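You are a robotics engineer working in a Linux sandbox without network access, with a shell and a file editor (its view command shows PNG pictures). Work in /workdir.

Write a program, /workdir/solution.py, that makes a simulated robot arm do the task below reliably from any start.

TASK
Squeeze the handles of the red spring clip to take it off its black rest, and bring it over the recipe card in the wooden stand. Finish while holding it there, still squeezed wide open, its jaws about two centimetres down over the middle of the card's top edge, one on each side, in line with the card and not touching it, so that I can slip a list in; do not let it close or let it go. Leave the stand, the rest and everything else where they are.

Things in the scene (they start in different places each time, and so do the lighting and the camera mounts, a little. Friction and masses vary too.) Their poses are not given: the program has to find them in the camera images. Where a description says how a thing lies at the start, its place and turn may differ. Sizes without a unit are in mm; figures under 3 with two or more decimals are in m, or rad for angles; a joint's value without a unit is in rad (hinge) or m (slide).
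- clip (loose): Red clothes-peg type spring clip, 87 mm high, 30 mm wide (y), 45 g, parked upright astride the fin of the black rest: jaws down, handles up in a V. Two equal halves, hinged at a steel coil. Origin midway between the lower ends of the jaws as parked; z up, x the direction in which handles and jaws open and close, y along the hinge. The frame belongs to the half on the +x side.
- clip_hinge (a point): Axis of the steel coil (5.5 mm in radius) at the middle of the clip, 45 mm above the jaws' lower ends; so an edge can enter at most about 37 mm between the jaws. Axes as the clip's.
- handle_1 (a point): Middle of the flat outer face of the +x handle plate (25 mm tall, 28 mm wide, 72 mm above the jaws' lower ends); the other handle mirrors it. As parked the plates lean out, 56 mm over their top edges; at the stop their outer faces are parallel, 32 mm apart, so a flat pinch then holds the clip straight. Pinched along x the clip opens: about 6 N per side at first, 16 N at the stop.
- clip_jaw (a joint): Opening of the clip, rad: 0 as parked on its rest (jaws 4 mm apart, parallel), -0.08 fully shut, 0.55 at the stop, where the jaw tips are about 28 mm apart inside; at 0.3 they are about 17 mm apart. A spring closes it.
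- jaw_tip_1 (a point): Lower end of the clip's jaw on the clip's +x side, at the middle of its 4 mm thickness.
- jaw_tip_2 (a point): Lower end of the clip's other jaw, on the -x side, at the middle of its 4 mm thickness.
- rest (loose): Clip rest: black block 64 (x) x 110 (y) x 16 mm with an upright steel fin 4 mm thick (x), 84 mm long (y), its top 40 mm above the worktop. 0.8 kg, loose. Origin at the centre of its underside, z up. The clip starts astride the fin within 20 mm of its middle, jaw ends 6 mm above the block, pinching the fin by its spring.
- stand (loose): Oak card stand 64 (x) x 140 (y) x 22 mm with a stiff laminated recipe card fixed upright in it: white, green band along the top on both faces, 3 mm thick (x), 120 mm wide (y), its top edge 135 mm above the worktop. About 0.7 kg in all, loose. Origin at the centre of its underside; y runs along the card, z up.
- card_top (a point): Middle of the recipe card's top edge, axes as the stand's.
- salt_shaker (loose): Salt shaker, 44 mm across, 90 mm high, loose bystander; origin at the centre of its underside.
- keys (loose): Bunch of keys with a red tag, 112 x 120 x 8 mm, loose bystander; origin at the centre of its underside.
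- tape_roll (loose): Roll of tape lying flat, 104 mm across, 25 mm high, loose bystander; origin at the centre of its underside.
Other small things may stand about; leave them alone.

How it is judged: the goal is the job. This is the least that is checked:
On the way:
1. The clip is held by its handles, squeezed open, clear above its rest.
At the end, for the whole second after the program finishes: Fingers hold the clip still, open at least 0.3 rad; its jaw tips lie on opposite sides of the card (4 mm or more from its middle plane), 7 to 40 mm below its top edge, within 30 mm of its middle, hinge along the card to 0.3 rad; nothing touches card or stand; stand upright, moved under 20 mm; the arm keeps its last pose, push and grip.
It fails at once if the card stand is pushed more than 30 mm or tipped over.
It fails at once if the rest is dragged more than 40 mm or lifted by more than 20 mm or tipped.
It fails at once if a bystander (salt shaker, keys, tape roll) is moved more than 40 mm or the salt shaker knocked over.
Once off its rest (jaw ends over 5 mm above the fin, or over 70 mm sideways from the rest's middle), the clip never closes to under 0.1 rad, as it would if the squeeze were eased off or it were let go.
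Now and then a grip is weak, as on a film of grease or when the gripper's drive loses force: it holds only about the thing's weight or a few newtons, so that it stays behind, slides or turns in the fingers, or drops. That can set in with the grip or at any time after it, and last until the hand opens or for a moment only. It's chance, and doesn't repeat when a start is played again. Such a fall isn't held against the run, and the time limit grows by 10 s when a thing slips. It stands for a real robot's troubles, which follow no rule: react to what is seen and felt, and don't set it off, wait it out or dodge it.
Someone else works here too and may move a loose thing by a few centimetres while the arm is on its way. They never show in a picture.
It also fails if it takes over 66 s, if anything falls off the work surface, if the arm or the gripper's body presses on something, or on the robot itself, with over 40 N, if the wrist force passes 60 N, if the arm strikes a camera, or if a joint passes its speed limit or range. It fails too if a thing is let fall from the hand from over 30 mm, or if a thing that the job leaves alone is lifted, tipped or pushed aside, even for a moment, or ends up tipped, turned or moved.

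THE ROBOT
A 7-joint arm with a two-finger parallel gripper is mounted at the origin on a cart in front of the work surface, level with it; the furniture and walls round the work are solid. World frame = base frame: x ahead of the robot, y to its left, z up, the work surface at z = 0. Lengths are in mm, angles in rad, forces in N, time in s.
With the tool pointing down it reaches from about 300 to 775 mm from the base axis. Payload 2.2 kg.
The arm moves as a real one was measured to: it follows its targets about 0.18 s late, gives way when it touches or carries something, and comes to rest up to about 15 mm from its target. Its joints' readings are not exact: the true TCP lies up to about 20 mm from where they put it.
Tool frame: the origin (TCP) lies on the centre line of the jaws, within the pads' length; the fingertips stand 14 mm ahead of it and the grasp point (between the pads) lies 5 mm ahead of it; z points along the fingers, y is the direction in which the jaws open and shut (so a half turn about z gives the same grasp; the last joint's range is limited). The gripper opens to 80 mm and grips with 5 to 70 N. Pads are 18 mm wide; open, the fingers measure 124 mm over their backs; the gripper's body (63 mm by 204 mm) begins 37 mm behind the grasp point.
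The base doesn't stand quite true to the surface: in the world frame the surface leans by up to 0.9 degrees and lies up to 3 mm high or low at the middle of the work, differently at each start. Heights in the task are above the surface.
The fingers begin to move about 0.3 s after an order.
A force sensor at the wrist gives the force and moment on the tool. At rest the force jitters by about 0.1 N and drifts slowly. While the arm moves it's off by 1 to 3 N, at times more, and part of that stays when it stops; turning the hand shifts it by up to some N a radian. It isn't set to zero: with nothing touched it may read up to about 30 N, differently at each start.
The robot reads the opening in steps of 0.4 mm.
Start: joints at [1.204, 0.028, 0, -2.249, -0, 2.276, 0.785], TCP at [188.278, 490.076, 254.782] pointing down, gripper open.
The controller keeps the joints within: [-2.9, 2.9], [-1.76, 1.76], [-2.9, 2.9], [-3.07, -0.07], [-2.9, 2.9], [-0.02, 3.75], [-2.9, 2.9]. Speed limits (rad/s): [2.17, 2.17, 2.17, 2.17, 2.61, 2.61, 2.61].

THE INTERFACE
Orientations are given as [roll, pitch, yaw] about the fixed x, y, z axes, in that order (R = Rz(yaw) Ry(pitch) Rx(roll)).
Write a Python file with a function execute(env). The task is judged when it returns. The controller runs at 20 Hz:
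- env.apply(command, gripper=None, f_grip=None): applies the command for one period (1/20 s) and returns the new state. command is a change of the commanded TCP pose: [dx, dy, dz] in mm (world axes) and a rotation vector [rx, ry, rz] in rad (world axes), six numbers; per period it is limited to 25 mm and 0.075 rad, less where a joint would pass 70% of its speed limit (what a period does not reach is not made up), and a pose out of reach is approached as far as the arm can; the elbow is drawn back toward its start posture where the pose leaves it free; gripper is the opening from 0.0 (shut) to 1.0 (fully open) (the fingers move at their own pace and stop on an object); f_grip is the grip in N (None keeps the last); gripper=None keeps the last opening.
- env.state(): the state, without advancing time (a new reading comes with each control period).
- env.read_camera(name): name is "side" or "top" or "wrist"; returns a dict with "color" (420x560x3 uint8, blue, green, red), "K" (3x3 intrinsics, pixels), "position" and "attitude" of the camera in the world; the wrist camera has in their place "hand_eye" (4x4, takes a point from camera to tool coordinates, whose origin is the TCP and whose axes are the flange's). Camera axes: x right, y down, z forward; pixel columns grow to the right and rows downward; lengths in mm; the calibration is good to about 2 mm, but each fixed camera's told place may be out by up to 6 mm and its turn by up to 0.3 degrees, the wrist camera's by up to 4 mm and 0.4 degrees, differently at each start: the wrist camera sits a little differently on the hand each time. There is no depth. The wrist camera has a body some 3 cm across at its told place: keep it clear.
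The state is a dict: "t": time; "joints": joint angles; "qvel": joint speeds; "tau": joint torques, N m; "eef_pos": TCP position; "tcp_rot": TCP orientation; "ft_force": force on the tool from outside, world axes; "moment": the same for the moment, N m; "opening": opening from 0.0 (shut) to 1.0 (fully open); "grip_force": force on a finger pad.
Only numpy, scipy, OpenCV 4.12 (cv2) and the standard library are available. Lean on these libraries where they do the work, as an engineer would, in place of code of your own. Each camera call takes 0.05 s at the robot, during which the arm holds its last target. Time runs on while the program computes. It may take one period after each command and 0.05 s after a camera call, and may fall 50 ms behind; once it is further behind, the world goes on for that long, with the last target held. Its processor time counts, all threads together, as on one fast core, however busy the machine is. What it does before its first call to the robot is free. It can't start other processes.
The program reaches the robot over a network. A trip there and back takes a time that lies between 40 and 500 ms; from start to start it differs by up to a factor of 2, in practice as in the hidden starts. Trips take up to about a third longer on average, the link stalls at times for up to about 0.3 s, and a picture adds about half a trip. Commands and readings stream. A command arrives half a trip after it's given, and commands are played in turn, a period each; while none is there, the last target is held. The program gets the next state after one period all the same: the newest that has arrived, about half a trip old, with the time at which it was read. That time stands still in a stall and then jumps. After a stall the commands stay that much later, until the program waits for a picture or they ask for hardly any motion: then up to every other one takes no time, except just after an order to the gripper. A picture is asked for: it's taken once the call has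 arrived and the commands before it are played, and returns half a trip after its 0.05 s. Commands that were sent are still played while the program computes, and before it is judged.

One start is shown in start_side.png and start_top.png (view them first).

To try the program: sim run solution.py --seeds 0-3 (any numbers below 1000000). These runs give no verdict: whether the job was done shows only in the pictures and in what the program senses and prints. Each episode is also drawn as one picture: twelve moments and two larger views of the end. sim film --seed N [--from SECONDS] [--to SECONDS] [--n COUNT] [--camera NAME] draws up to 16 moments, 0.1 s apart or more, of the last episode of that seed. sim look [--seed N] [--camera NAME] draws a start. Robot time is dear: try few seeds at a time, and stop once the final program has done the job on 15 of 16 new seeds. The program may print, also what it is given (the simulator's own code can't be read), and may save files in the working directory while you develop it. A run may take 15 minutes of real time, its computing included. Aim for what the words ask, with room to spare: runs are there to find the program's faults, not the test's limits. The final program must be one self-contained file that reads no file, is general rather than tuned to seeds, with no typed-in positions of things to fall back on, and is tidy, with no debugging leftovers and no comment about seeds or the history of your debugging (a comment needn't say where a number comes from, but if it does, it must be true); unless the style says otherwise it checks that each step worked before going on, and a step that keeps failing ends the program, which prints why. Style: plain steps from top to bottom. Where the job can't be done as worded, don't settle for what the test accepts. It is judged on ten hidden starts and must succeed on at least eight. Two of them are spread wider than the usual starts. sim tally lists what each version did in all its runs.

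View /workdir/start_side.png

View /workdir/start_top.png

```bash
cd /workdir; ls -la; sim --help; sim run --help; sim look --help; sim film --help; nproc; python3 -c "import cv2,scipy,numpy;print(cv2.__version__,scipy.__version__,numpy.__version__)"
```

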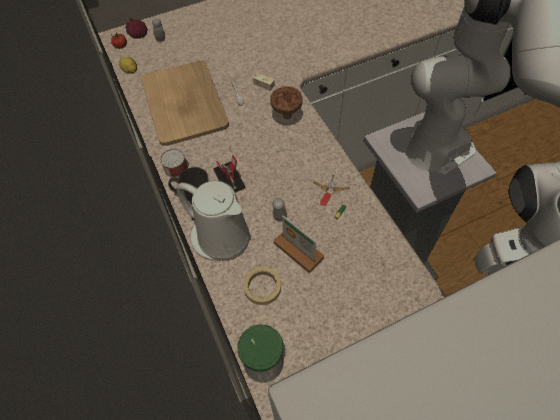

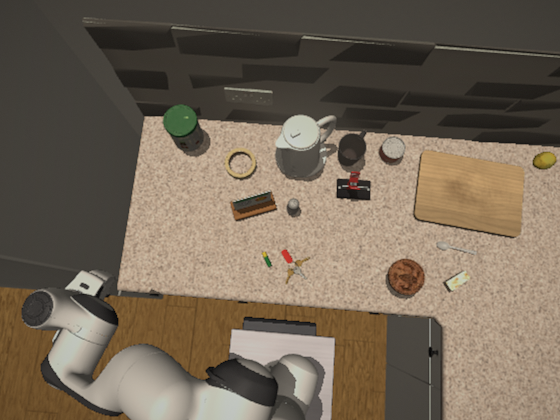

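```text
total 704
drwxr-xr-x  3 agent agent   4096 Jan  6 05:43 .
drwxr-xr-x 23 root  root    4096 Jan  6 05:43 ..
drwxr-xr-x  2 agent agent   4096 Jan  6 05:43 pics
-rw-r--r--  1 agent agent 380984 Jan  1  1970 start_side.png
-rw-r--r--  1 agent agent 323225 Jan  1  1970 start_top.png
usage: sim [-h] {run,look,film,tally} ...

positional arguments:
  {run,look,film,tally}

options:
  -h, --help            show this help message and exit
usage: sim run [-h] [--seeds SEEDS] [--film] program

positional arguments:
  program

options:
  -h, --help     show this help message and exit
  --seeds SEEDS
  --film
usage: sim look [-h] [--seed SEED] [--camera CAMERA]

options:
  -h, --help       show this help message and exit
  --seed SEED
  --camera CAMERA
usage: sim film [-h] [--seed SEED] [--from START] [--to STOP] [--n N]
                [--camera CAMERA]

options:
  -h, --help       show this help message and exit
  --seed SEED
  --from START
  --to STOP
  --n N
  --camera CAMERA
4
4.12.0 1.16.1 2.3.5
```

```bash
cd /workdir; for s in 0 1 2 3 4 5; do sim look --seed $s --camera top; sim look --seed $s --camera side; done; sim look --seed 0 --camera wrist; ls -la pics; sim tally
```

```text
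picture: /workdir/pics/look_1.png
picture: /workdir/pics/look_2.png
picture: /workdir/pics/look_3.png
picture: /workdir/pics/look_4.png
picture: /workdir/pics/look_5.png
picture: /workdir/pics/look_6.png
picture: /workdir/pics/look_7.png
picture: /workdir/pics/look_8.png
picture: /workdir/pics/look_9.png
picture: /workdir/pics/look_10.png
picture: /workdir/pics/look_11.png
picture: /workdir/pics/look_12.png
picture: /workdir/pics/look_13.png
total 4448
drwxr-xr-x 2 agent agent   4096 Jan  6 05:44 .
drwxr-xr-x 3 agent agent   4096 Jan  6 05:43 ..
-rw-r--r-- 1 agent agent 320906 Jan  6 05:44 look_1.png
-rw-r--r-- 1 agent agent 369825 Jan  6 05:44 look_10.png
-rw-r--r-- 1 agent agent 315249 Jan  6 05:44 look_11.png
-rw-r--r-- 1 agent agent 392519 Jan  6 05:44 look_12.png
-rw-r--r-- 1 agent agent 316554 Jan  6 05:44 look_13.png
-rw-r--r-- 1 agent agent 370466 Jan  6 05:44 look_2.png
-rw-r--r-- 1 agent agent 324279 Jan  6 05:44 look_3.png
-rw-r--r-- 1 agent agent 373376 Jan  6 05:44 look_4.png
-rw-r--r-- 1 agent agent 329852 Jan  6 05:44 look_5.png
-rw-r--r-- 1 agent agent 382862 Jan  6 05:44 look_6.png
-rw-r--r-- 1 agent agent 327771 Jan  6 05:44 look_7.png
-rw-r--r-- 1 agent agent 374654 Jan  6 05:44 look_8.png
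-rw-r--r-- 1 agent agent 316429 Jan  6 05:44 look_9.png
no runs yet
```

```bash
cd /workdir; cat > mont.py <<'E'
import sys,cv2,numpy as np
def mont(ims,cols):
    h=max(i.shape[0] for i in ims);w=max(i.shape[1] for i in ims)
    rows=(len(ims)+cols-1)//cols
    o=np.zeros((rows*h,cols*w,3),np.uint8)
    for k,i in enumerate(ims): o[k//cols*h:k//cols*h+i.shape[0],k%cols*w:k%cols*w+i.shape[1]]=i
    return o
if __name__=="__main__":
    cv2.imwrite(sys.argv[1],mont([cv2.imread(f) for f in sys.argv[3:]],int(sys.argv[2])))
E
python3 mont.py m1.png 3 pics/look_{1,3,5,7,9,11}.png;python3 mont.py m2.png 3 pics/look_{2,4,6,8,10,12,13}.png
```

View /workdir/m1.png

View /workdir/m2.png

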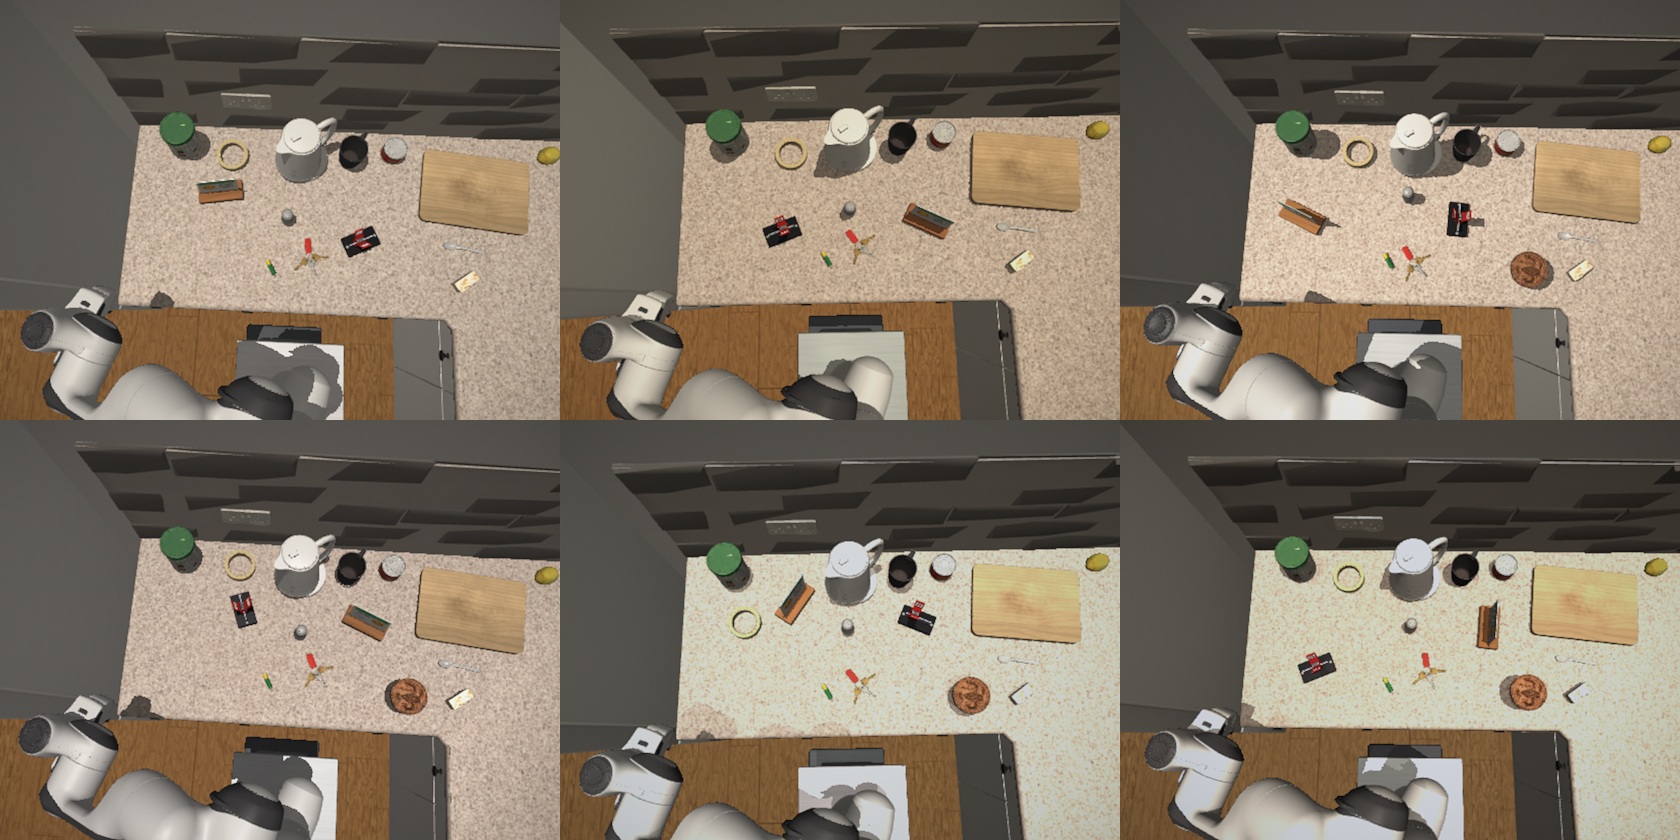

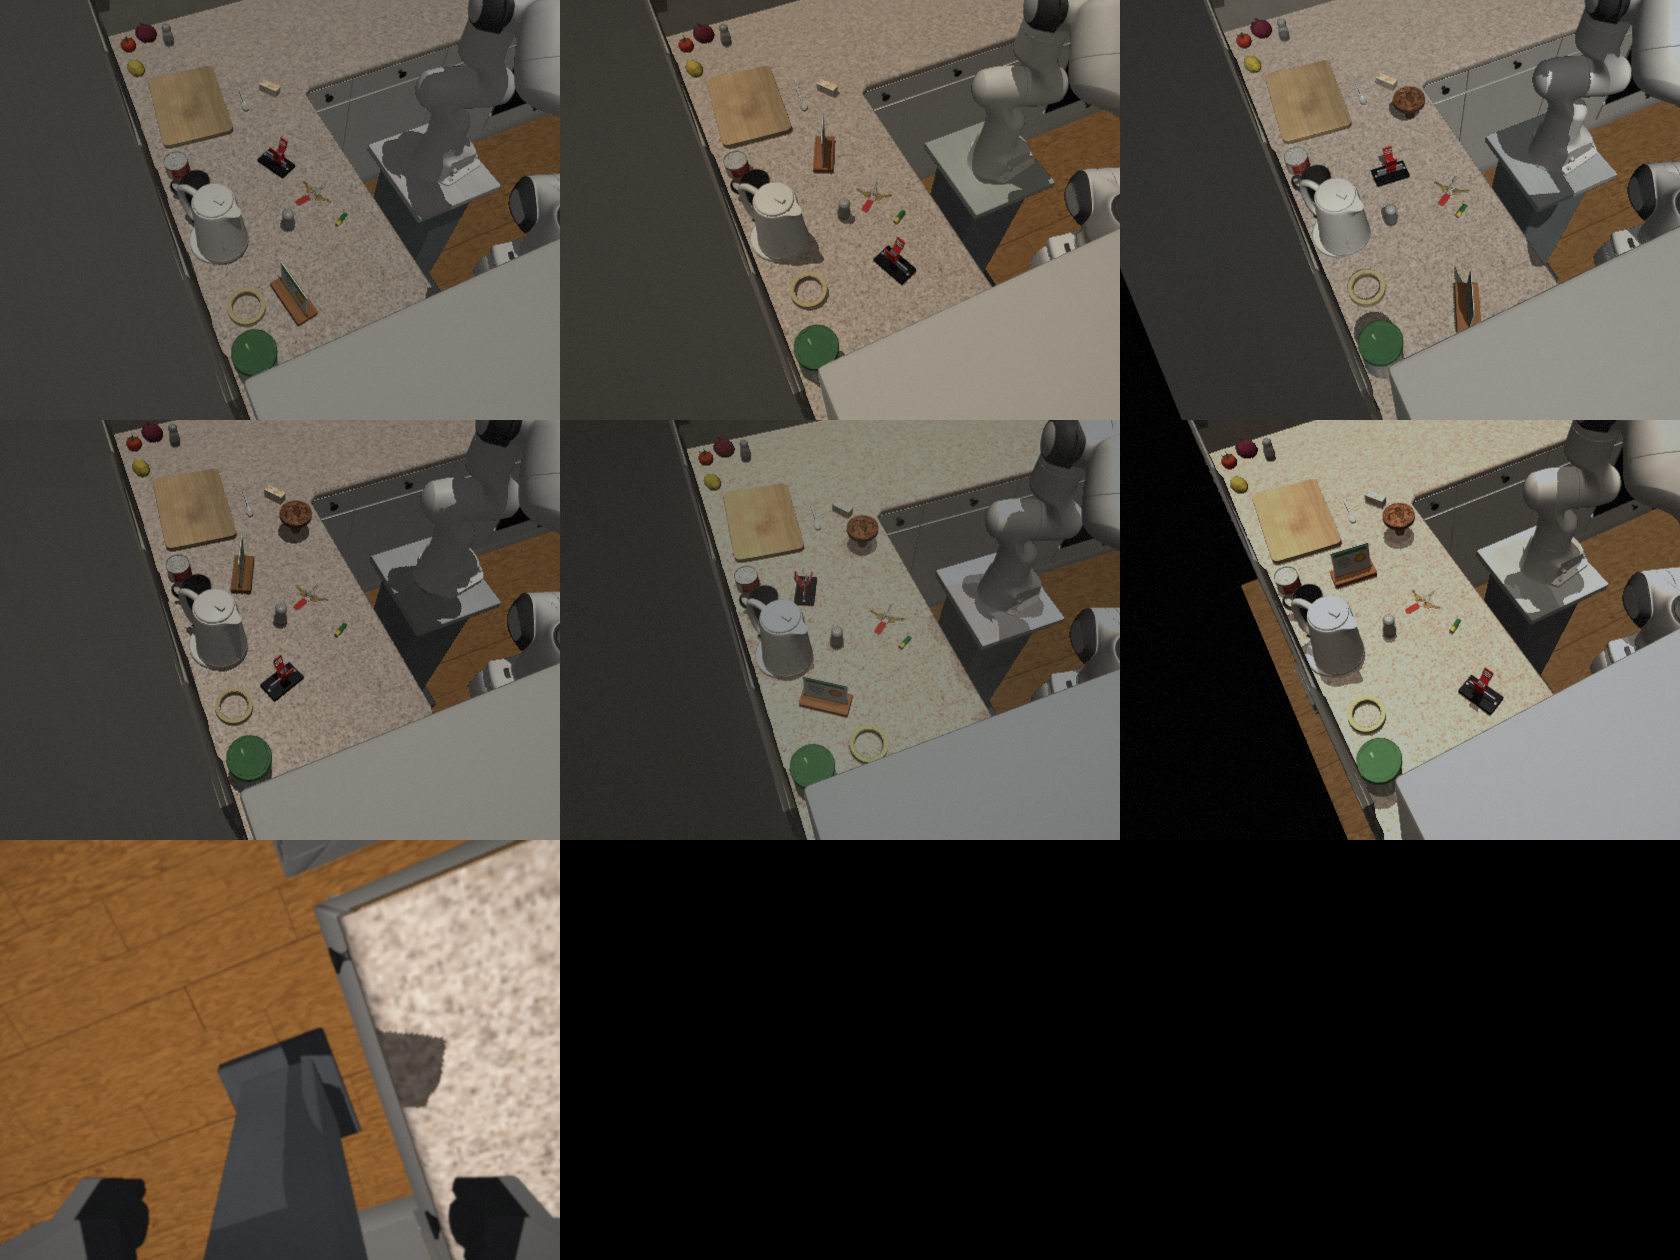

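```bash
cd /workdir; mkdir -p d; cat > p0.py <<'E'
import numpy as np, pickle, time
def execute(env):
    np.set_printoptions(precision=3,suppress=True)
    s=env.state(); print(s)
    D={}
    for n in ("top","side","wrist"):
        c=env.read_camera(n); D[n]=c
        print(n,{k:v for k,v in c.items() if k!="color"}, env.state()["t"])
    for i in range(5): print(env.apply([0]*6)["t"])
    pickle.dump(D,open("d/start_%d.pkl"%(int(time.time()*1000)%10**8),"wb"))
E
sim run p0.py --seeds 0-1; ls d pics
```

```text
seed 0: ran (3.08 s)
  peaks (forces smoothed over 0.04 s; joint_speed as a share of its limit): {'wrist_N': 0.09, 'joint_speed': 0.0}
  printed:
    {'t': 0.0, 'joints': array([ 1.204,  0.027,  0.   , -2.248, -0.   ,  2.276,  0.785]), 'qvel': array([-0.002, -0.   , -0.001, -0.001,  0.001,  0.002,  0.001]), 'tau': array([ -0.125, -29.249,  -0.037,  20.499,   0.467,   2.182,   0.175]), 'eef_pos': array([188.387, 490.391, 255.542]), 'tcp_rot': array([-3.142, -0.001,  1.204]), 'ft_force': array([ 2.53 ,  4.546, -7.593]), 'moment': array([ 0.114, -0.151, -0.054]), 'grip_force': 0.0, 'opening': 1.0000869565217392}
    top {'K': array([[442.379,   0.   , 274.002],
           [  0.   , 442.379, 204.066],
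           [  0.   ,   0.   ,   1.   ]]), 'position': array([ 249.468,   43.947, 1385.939]), 'attitude': array([-2.91 ,  0.007, -1.53 ])} 0.3167
    side {'K': array([[476.373,   0.   , 285.697],
           [  0.   , 476.373, 210.217],
           [  0.   ,   0.   ,   1.   ]]), 'position': array([ 812.673,  680.758, 1224.204]), 'attitude': array([-2.579,  0.001,  2.726])} 0.75
    wrist {'K': array([[415.185,   0.   , 284.704],
           [  0.   , 415.185, 210.969],
           [  0.   ,   0.   ,   1.   ]]), 'hand_eye': array([[ -0.   ,  -0.945,  -0.326,  72.239],
           [  1.   ,  -0.   ,  -0.   ,  -1.027],
           [  0.   ,  -0.326,   0.945, -78.444],
           [  0.   ,   0.   ,   0.   ,   1.   ]])} 1.1917
    1.2583
    1.3
    1.3417
    1.425
    1.4417
seed 1: ran (3.05 s)
  peaks (forces smoothed over 0.04 s; joint_speed as a share of its limit): {'wrist_N': 0.06, 'joint_speed': 0.0}
  printed:
    {'t': 0.0, 'joints': array([ 1.204,  0.027,  0.   , -2.248,  0.   ,  2.276,  0.785]), 'qvel': array([-0.001, -0.   ,  0.002,  0.001,  0.001,  0.001,  0.001]), 'tau': array([ -0.375, -28.932,  -0.266,  20.674,   0.504,   2.218,   0.174]), 'eef_pos': array([188.393, 490.393, 255.521]), 'tcp_rot': array([-3.142, -0.001,  1.204]), 'ft_force': array([ 0.589, -4.56 , -1.964]), 'moment': array([-0.049,  0.011, -0.052]), 'grip_force': 0.0, 'opening': 1.0000869565217392}
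    top {'K': array([[442.379,   0.   , 274.002],
           [  0.   , 442.379, 204.066],
           [  0.   ,   0.   ,   1.   ]]), 'position': array([ 266.029,   45.961, 1382.102]), 'attitude': array([-2.947,  0.006, -1.589])} 0.3083
    side {'K': array([[476.373,   0.   , 285.697],
           [  0.   , 476.373, 210.217],
           [  0.   ,   0.   ,   1.   ]]), 'position': array([ 845.313,  696.967, 1235.139]), 'attitude': array([-2.568, -0.007,  2.71 ])} 0.7333
    wrist {'K': array([[415.185,   0.   , 284.704],
           [  0.   , 415.185, 210.969],
           [  0.   ,   0.   ,   1.   ]]), 'hand_eye': array([[ -0.   ,  -0.945,  -0.326,  72.239],
           [  1.   ,  -0.   ,  -0.   ,  -1.027],
           [  0.   ,  -0.326,   0.945, -78.44 ],
           [  0.   ,   0.   ,   0.   ,   1.   ]])} 1.2083
    1.2583
    1.325
    1.3667
    1.425
    1.4667
seed 0 drawn, picture: /workdir/pics/film_2_0.png
seed 1 drawn, picture: /workdir/pics/film_2_1.png
2 run
d:
start_14299896.pkl
start_14299964.pkl

pics:
film_2_0.png
film_2_1.png
look_1.png
look_10.png
look_11.png
look_12.png
look_13.png
look_2.png
look_3.png
look_4.png
look_5.png
look_6.png
look_7.png
look_8.png
look_9.png
```

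```bash
cd /workdir; mv d/start_14299896.pkl d/sa.pkl; mv d/start_14299964.pkl d/sb.pkl; cat > a0.py <<'E'
import pickle,numpy as np,cv2
from scipy.spatial.transform import Rotation as Ro
from mont import mont
ims=[]
for f in("sa","sb"):
    D=pickle.load(open(f"d/{f}.pkl","rb"))
    for n in("top","side"):
        c=D[n];R=Ro.from_euler("xyz",c["attitude"]).as_matrix();print(c["position"])
        # rectified: col = 600-y, row = 950-x
        M=np.array([[0,-1,950],[-1,0,600],[0,0,0]],float)-np.outer(c["position"],[0,0,1])
        H=c["K"]@R.T@M
        o=cv2.warpPerspective(c["color"],H,(1000,720),flags=cv2.WARP_INVERSE_MAP|cv2.INTER_CUBIC)
        for x in range(300,950,100): cv2.putText(o,str(x),(0,950-x),0,.4,(0,255,255));cv2.line(o,(0,950-x),(1000,950-x),(0,255,255))
        for y in range(-300,600,100): cv2.putText(o,str(y),(600-y,10),0,.4,(0,255,255));cv2.line(o,(600-y,0),(600-y,720),(0,255,255))
        ims.append(o)
cv2.imwrite("m1.png",mont(ims,2))
E
python3 a0.py
```

View /workdir/m1.png

```text
[ 249.46752077   43.94679062 1385.9393198 ]
[ 812.67311168  680.75799648 1224.20356664]
[ 266.02874889   45.96087585 1382.10210222]
[ 845.31340157  696.96670383 1235.13943598]
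```

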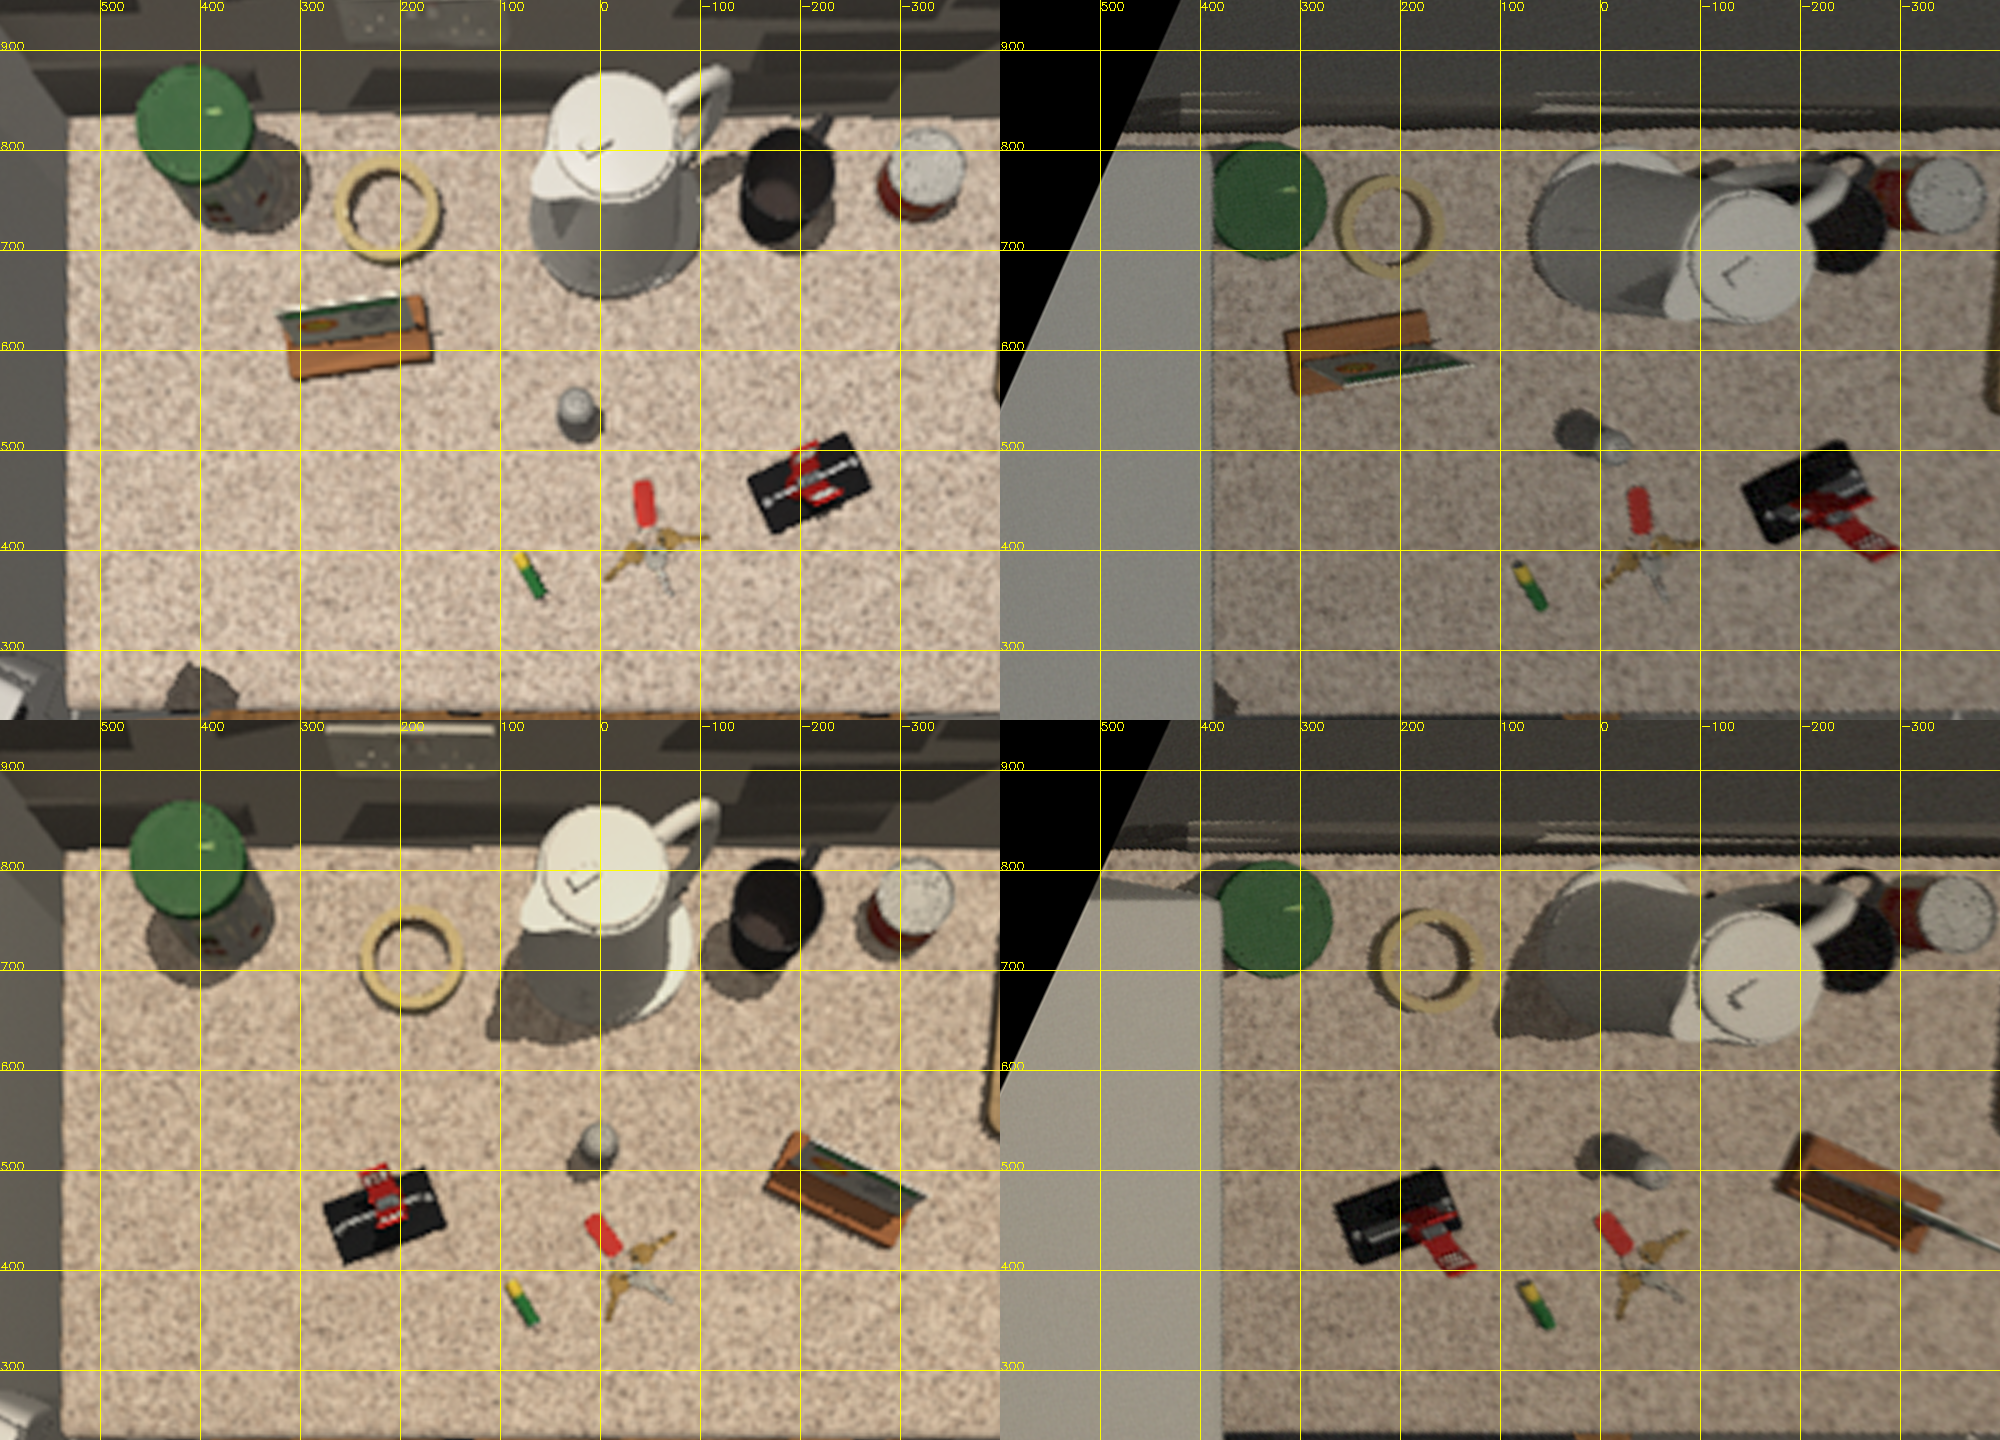

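```bash
cd /workdir; cat > p1.py <<'E'
import numpy as np, pickle, time
from scipy.spatial.transform import Rotation as Ro
def down(y): return Ro.from_euler("xyz",[np.pi,0,y])
def execute(env):
    np.set_printoptions(precision=3,suppress=True)
    s=env.state(); C={"p":s["eef_pos"].copy(),"R":Ro.from_euler("xyz",s["tcp_rot"])}
    log=[];shots=[]
    def ap(c,**k):
        s=env.apply(c,**k);log.append((s,C["p"].copy(),C["R"].as_euler("xyz")));return s
    def move(p,yaw,v=250,w=1.0):
        p0=C["p"].copy();R0=C["R"];d=np.array(p)-p0;r=(down(yaw)*R0.inv()).as_rotvec()
        n=int(max(np.linalg.norm(d)/v*1.5,np.linalg.norm(r)/w*1.5,.3)*20)
        u=np.linspace(0,1,n+1);u=3*u*u-2*u**3
        for a,b in zip(u,u[1:]):
            C["p"]=p0+b*d;C["R"]=Ro.from_rotvec(b*r)*R0
            ap(np.r_[d,r]*(b-a))
    def wait(t,**k):
        for i in range(int(t*20)): ap([0]*6,**k)
    def shot(tag):
        c=env.read_camera("wrist");s=env.state();shots.append((tag,c,s))
        print(tag,round(s["t"],2),s["eef_pos"],s["eef_pos"]-C["p"],(Ro.from_euler("xyz",s["tcp_rot"])*C["R"].inv()).as_rotvec(),s["ft_force"],s["opening"]*80,s["joints"])
    ys=np.radians(98)
    move([400,300,300],ys);move([603,243,280],ys);wait(1);shot("c280");wait(1);shot("c280b")
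    move([603,243,240],ys);wait(1);shot("c240")
    move([563,243,240],ys);wait(1);shot("c240s")
    move([563,243,240],0);wait(1);shot("c240r")
    move([500,0,280],0.8)
    y=np.radians(112)
    move([461,-206,230],y);wait(1);shot("k230")
    move([461,-206,170],y);wait(1);shot("k170")
    move([461,-206,140],y);wait(1);shot("k140")
    for i in range(6):
        move(C["p"]+[2,0,0],y);wait(.6);print(env.state()["eef_pos"]-C["p"])
    for i in range(6):
        move(C["p"]+[-2,0,0],y);wait(.6);print(env.state()["eef_pos"]-C["p"])
    wait(1.5,gripper=0.4);shot("g32")
    wait(1.5,gripper=0.0);shot("g0")
    wait(1.5,gripper=1.0)
    move([461,-206,170],y-np.pi/2);wait(1);shot("k170r")
    pickle.dump((log,shots),open("d/p1.pkl","wb"))
E
sim run p1.py --seeds 0; python3 -c "
import pickle,cv2
from mont import mont
log,shots=pickle.load(open('d/p1.pkl','rb'))
cv2.imwrite('m1.png',mont([c['color'] for t,c,s in shots],3))"
```

View /workdir/m1.png

```text
seed 0: ran (43.37 s)
  peaks (forces smoothed over 0.04 s; joint_speed as a share of its limit): {'wrist_N': 1.63, 'joint_speed': 0.53}
  printed:
    c280 4.31 [599.329 242.884 278.475] [-3.671 -0.116 -1.525] [ 0.003 -0.011 -0.019] [ 1.473  4.667 -8.055] 80.00695652173914 [ 0.541  0.343 -0.174 -1.756  0.066  2.105 -0.563]
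    c280b 5.79 [599.463 243.92  277.957] [-3.537  0.92  -2.043] [ 0.013 -0.006 -0.014] [ 1.256  4.246 -7.648] 80.00695652173914 [ 0.493  0.343 -0.122 -1.754  0.059  2.105 -0.563]
    c240 7.59 [603.806 245.085 238.335] [ 0.806  2.085 -1.665] [ 0.005  0.01  -0.007] [ 1.355  4.805 -7.854] 80.00695652173914 [ 0.453  0.407 -0.078 -1.758  0.048  2.156 -0.563]
    c240s 9.38 [568.923 246.469 238.031] [ 5.923  3.469 -1.969] [0.008 0.013 0.009] [ 1.265  4.579 -7.488] 80.00695652173914 [ 0.452  0.316 -0.05  -1.895  0.035  2.202 -0.55 ]
    c240r 13.44 [569.208 244.089 237.916] [ 6.208  1.089 -2.084] [-0.01   0.006  0.015] [ 3.951  2.846 -7.662] 80.00695652173914 [ 0.51   0.316 -0.112 -1.897  0.034  2.202  1.154]
    k230 18.12 [ 458.479 -202.707  231.179] [-2.521  3.293  1.179] [-0.007  0.008 -0.02 ] [ 0.504  4.16  -7.972] 80.00695652173914 [-0.198  0.003 -0.216 -2.349 -0.013  2.347 -1.555]
    k170 19.96 [ 461.659 -204.807  166.348] [ 0.659  1.193 -3.652] [-0.01   0.015 -0.016] [ 0.811  4.671 -7.384] 80.00695652173914 [-0.278  0.142 -0.135 -2.37   0.006  2.502 -1.57 ]
    k140 21.75 [ 462.174 -204.794  140.03 ] [1.174 1.206 0.03 ] [-0.01   0.012 -0.015] [ 0.683  4.883 -7.807] 80.00695652173914 [-0.327  0.201 -0.086 -2.376  0.007  2.569 -1.571]
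    [-0.332  2.004  0.034]
    [-1.808  2.916 -0.01 ]
    [-3.356  3.763 -0.073]
    [-4.852  4.295  0.058]
    [-5.187  4.551  1.12 ]
    [-5.188  4.735  2.119]
    [-3.4    3.961  1.973]
    [-1.667  3.372  1.966]
    [0.053 2.697 1.956]
    [1.764 2.088 1.949]
    [3.459 1.347 1.956]
    [4.759 1.005 1.565]
    g32 34.57 [ 465.595 -204.937  141.447] [4.595 1.063 1.447] [ 0.     0.001 -0.018] [ 0.614  4.112 -7.357] 32.076521739130435 [-0.397  0.202 -0.017 -2.37   0.007  2.571 -1.571]
    g0 36.58 [ 465.583 -204.951  141.421] [4.583 1.049 1.421] [ 0.     0.001 -0.018] [ 0.579  4.151 -7.419] 0.3686956521739131 [-0.398  0.202 -0.017 -2.37   0.007  2.571 -1.571]
    k170r 41.93 [ 464.521 -207.756  164.287] [ 3.521 -1.756 -5.713] [-0.011 -0.002  0.019] [ 4.046  3.679 -7.752] 80.00695652173914 [-0.329  0.15  -0.088 -2.37   0.007  2.526 -0.04 ]
seed 0 drawn, picture: /workdir/pics/film_3_0.png
1 run
```

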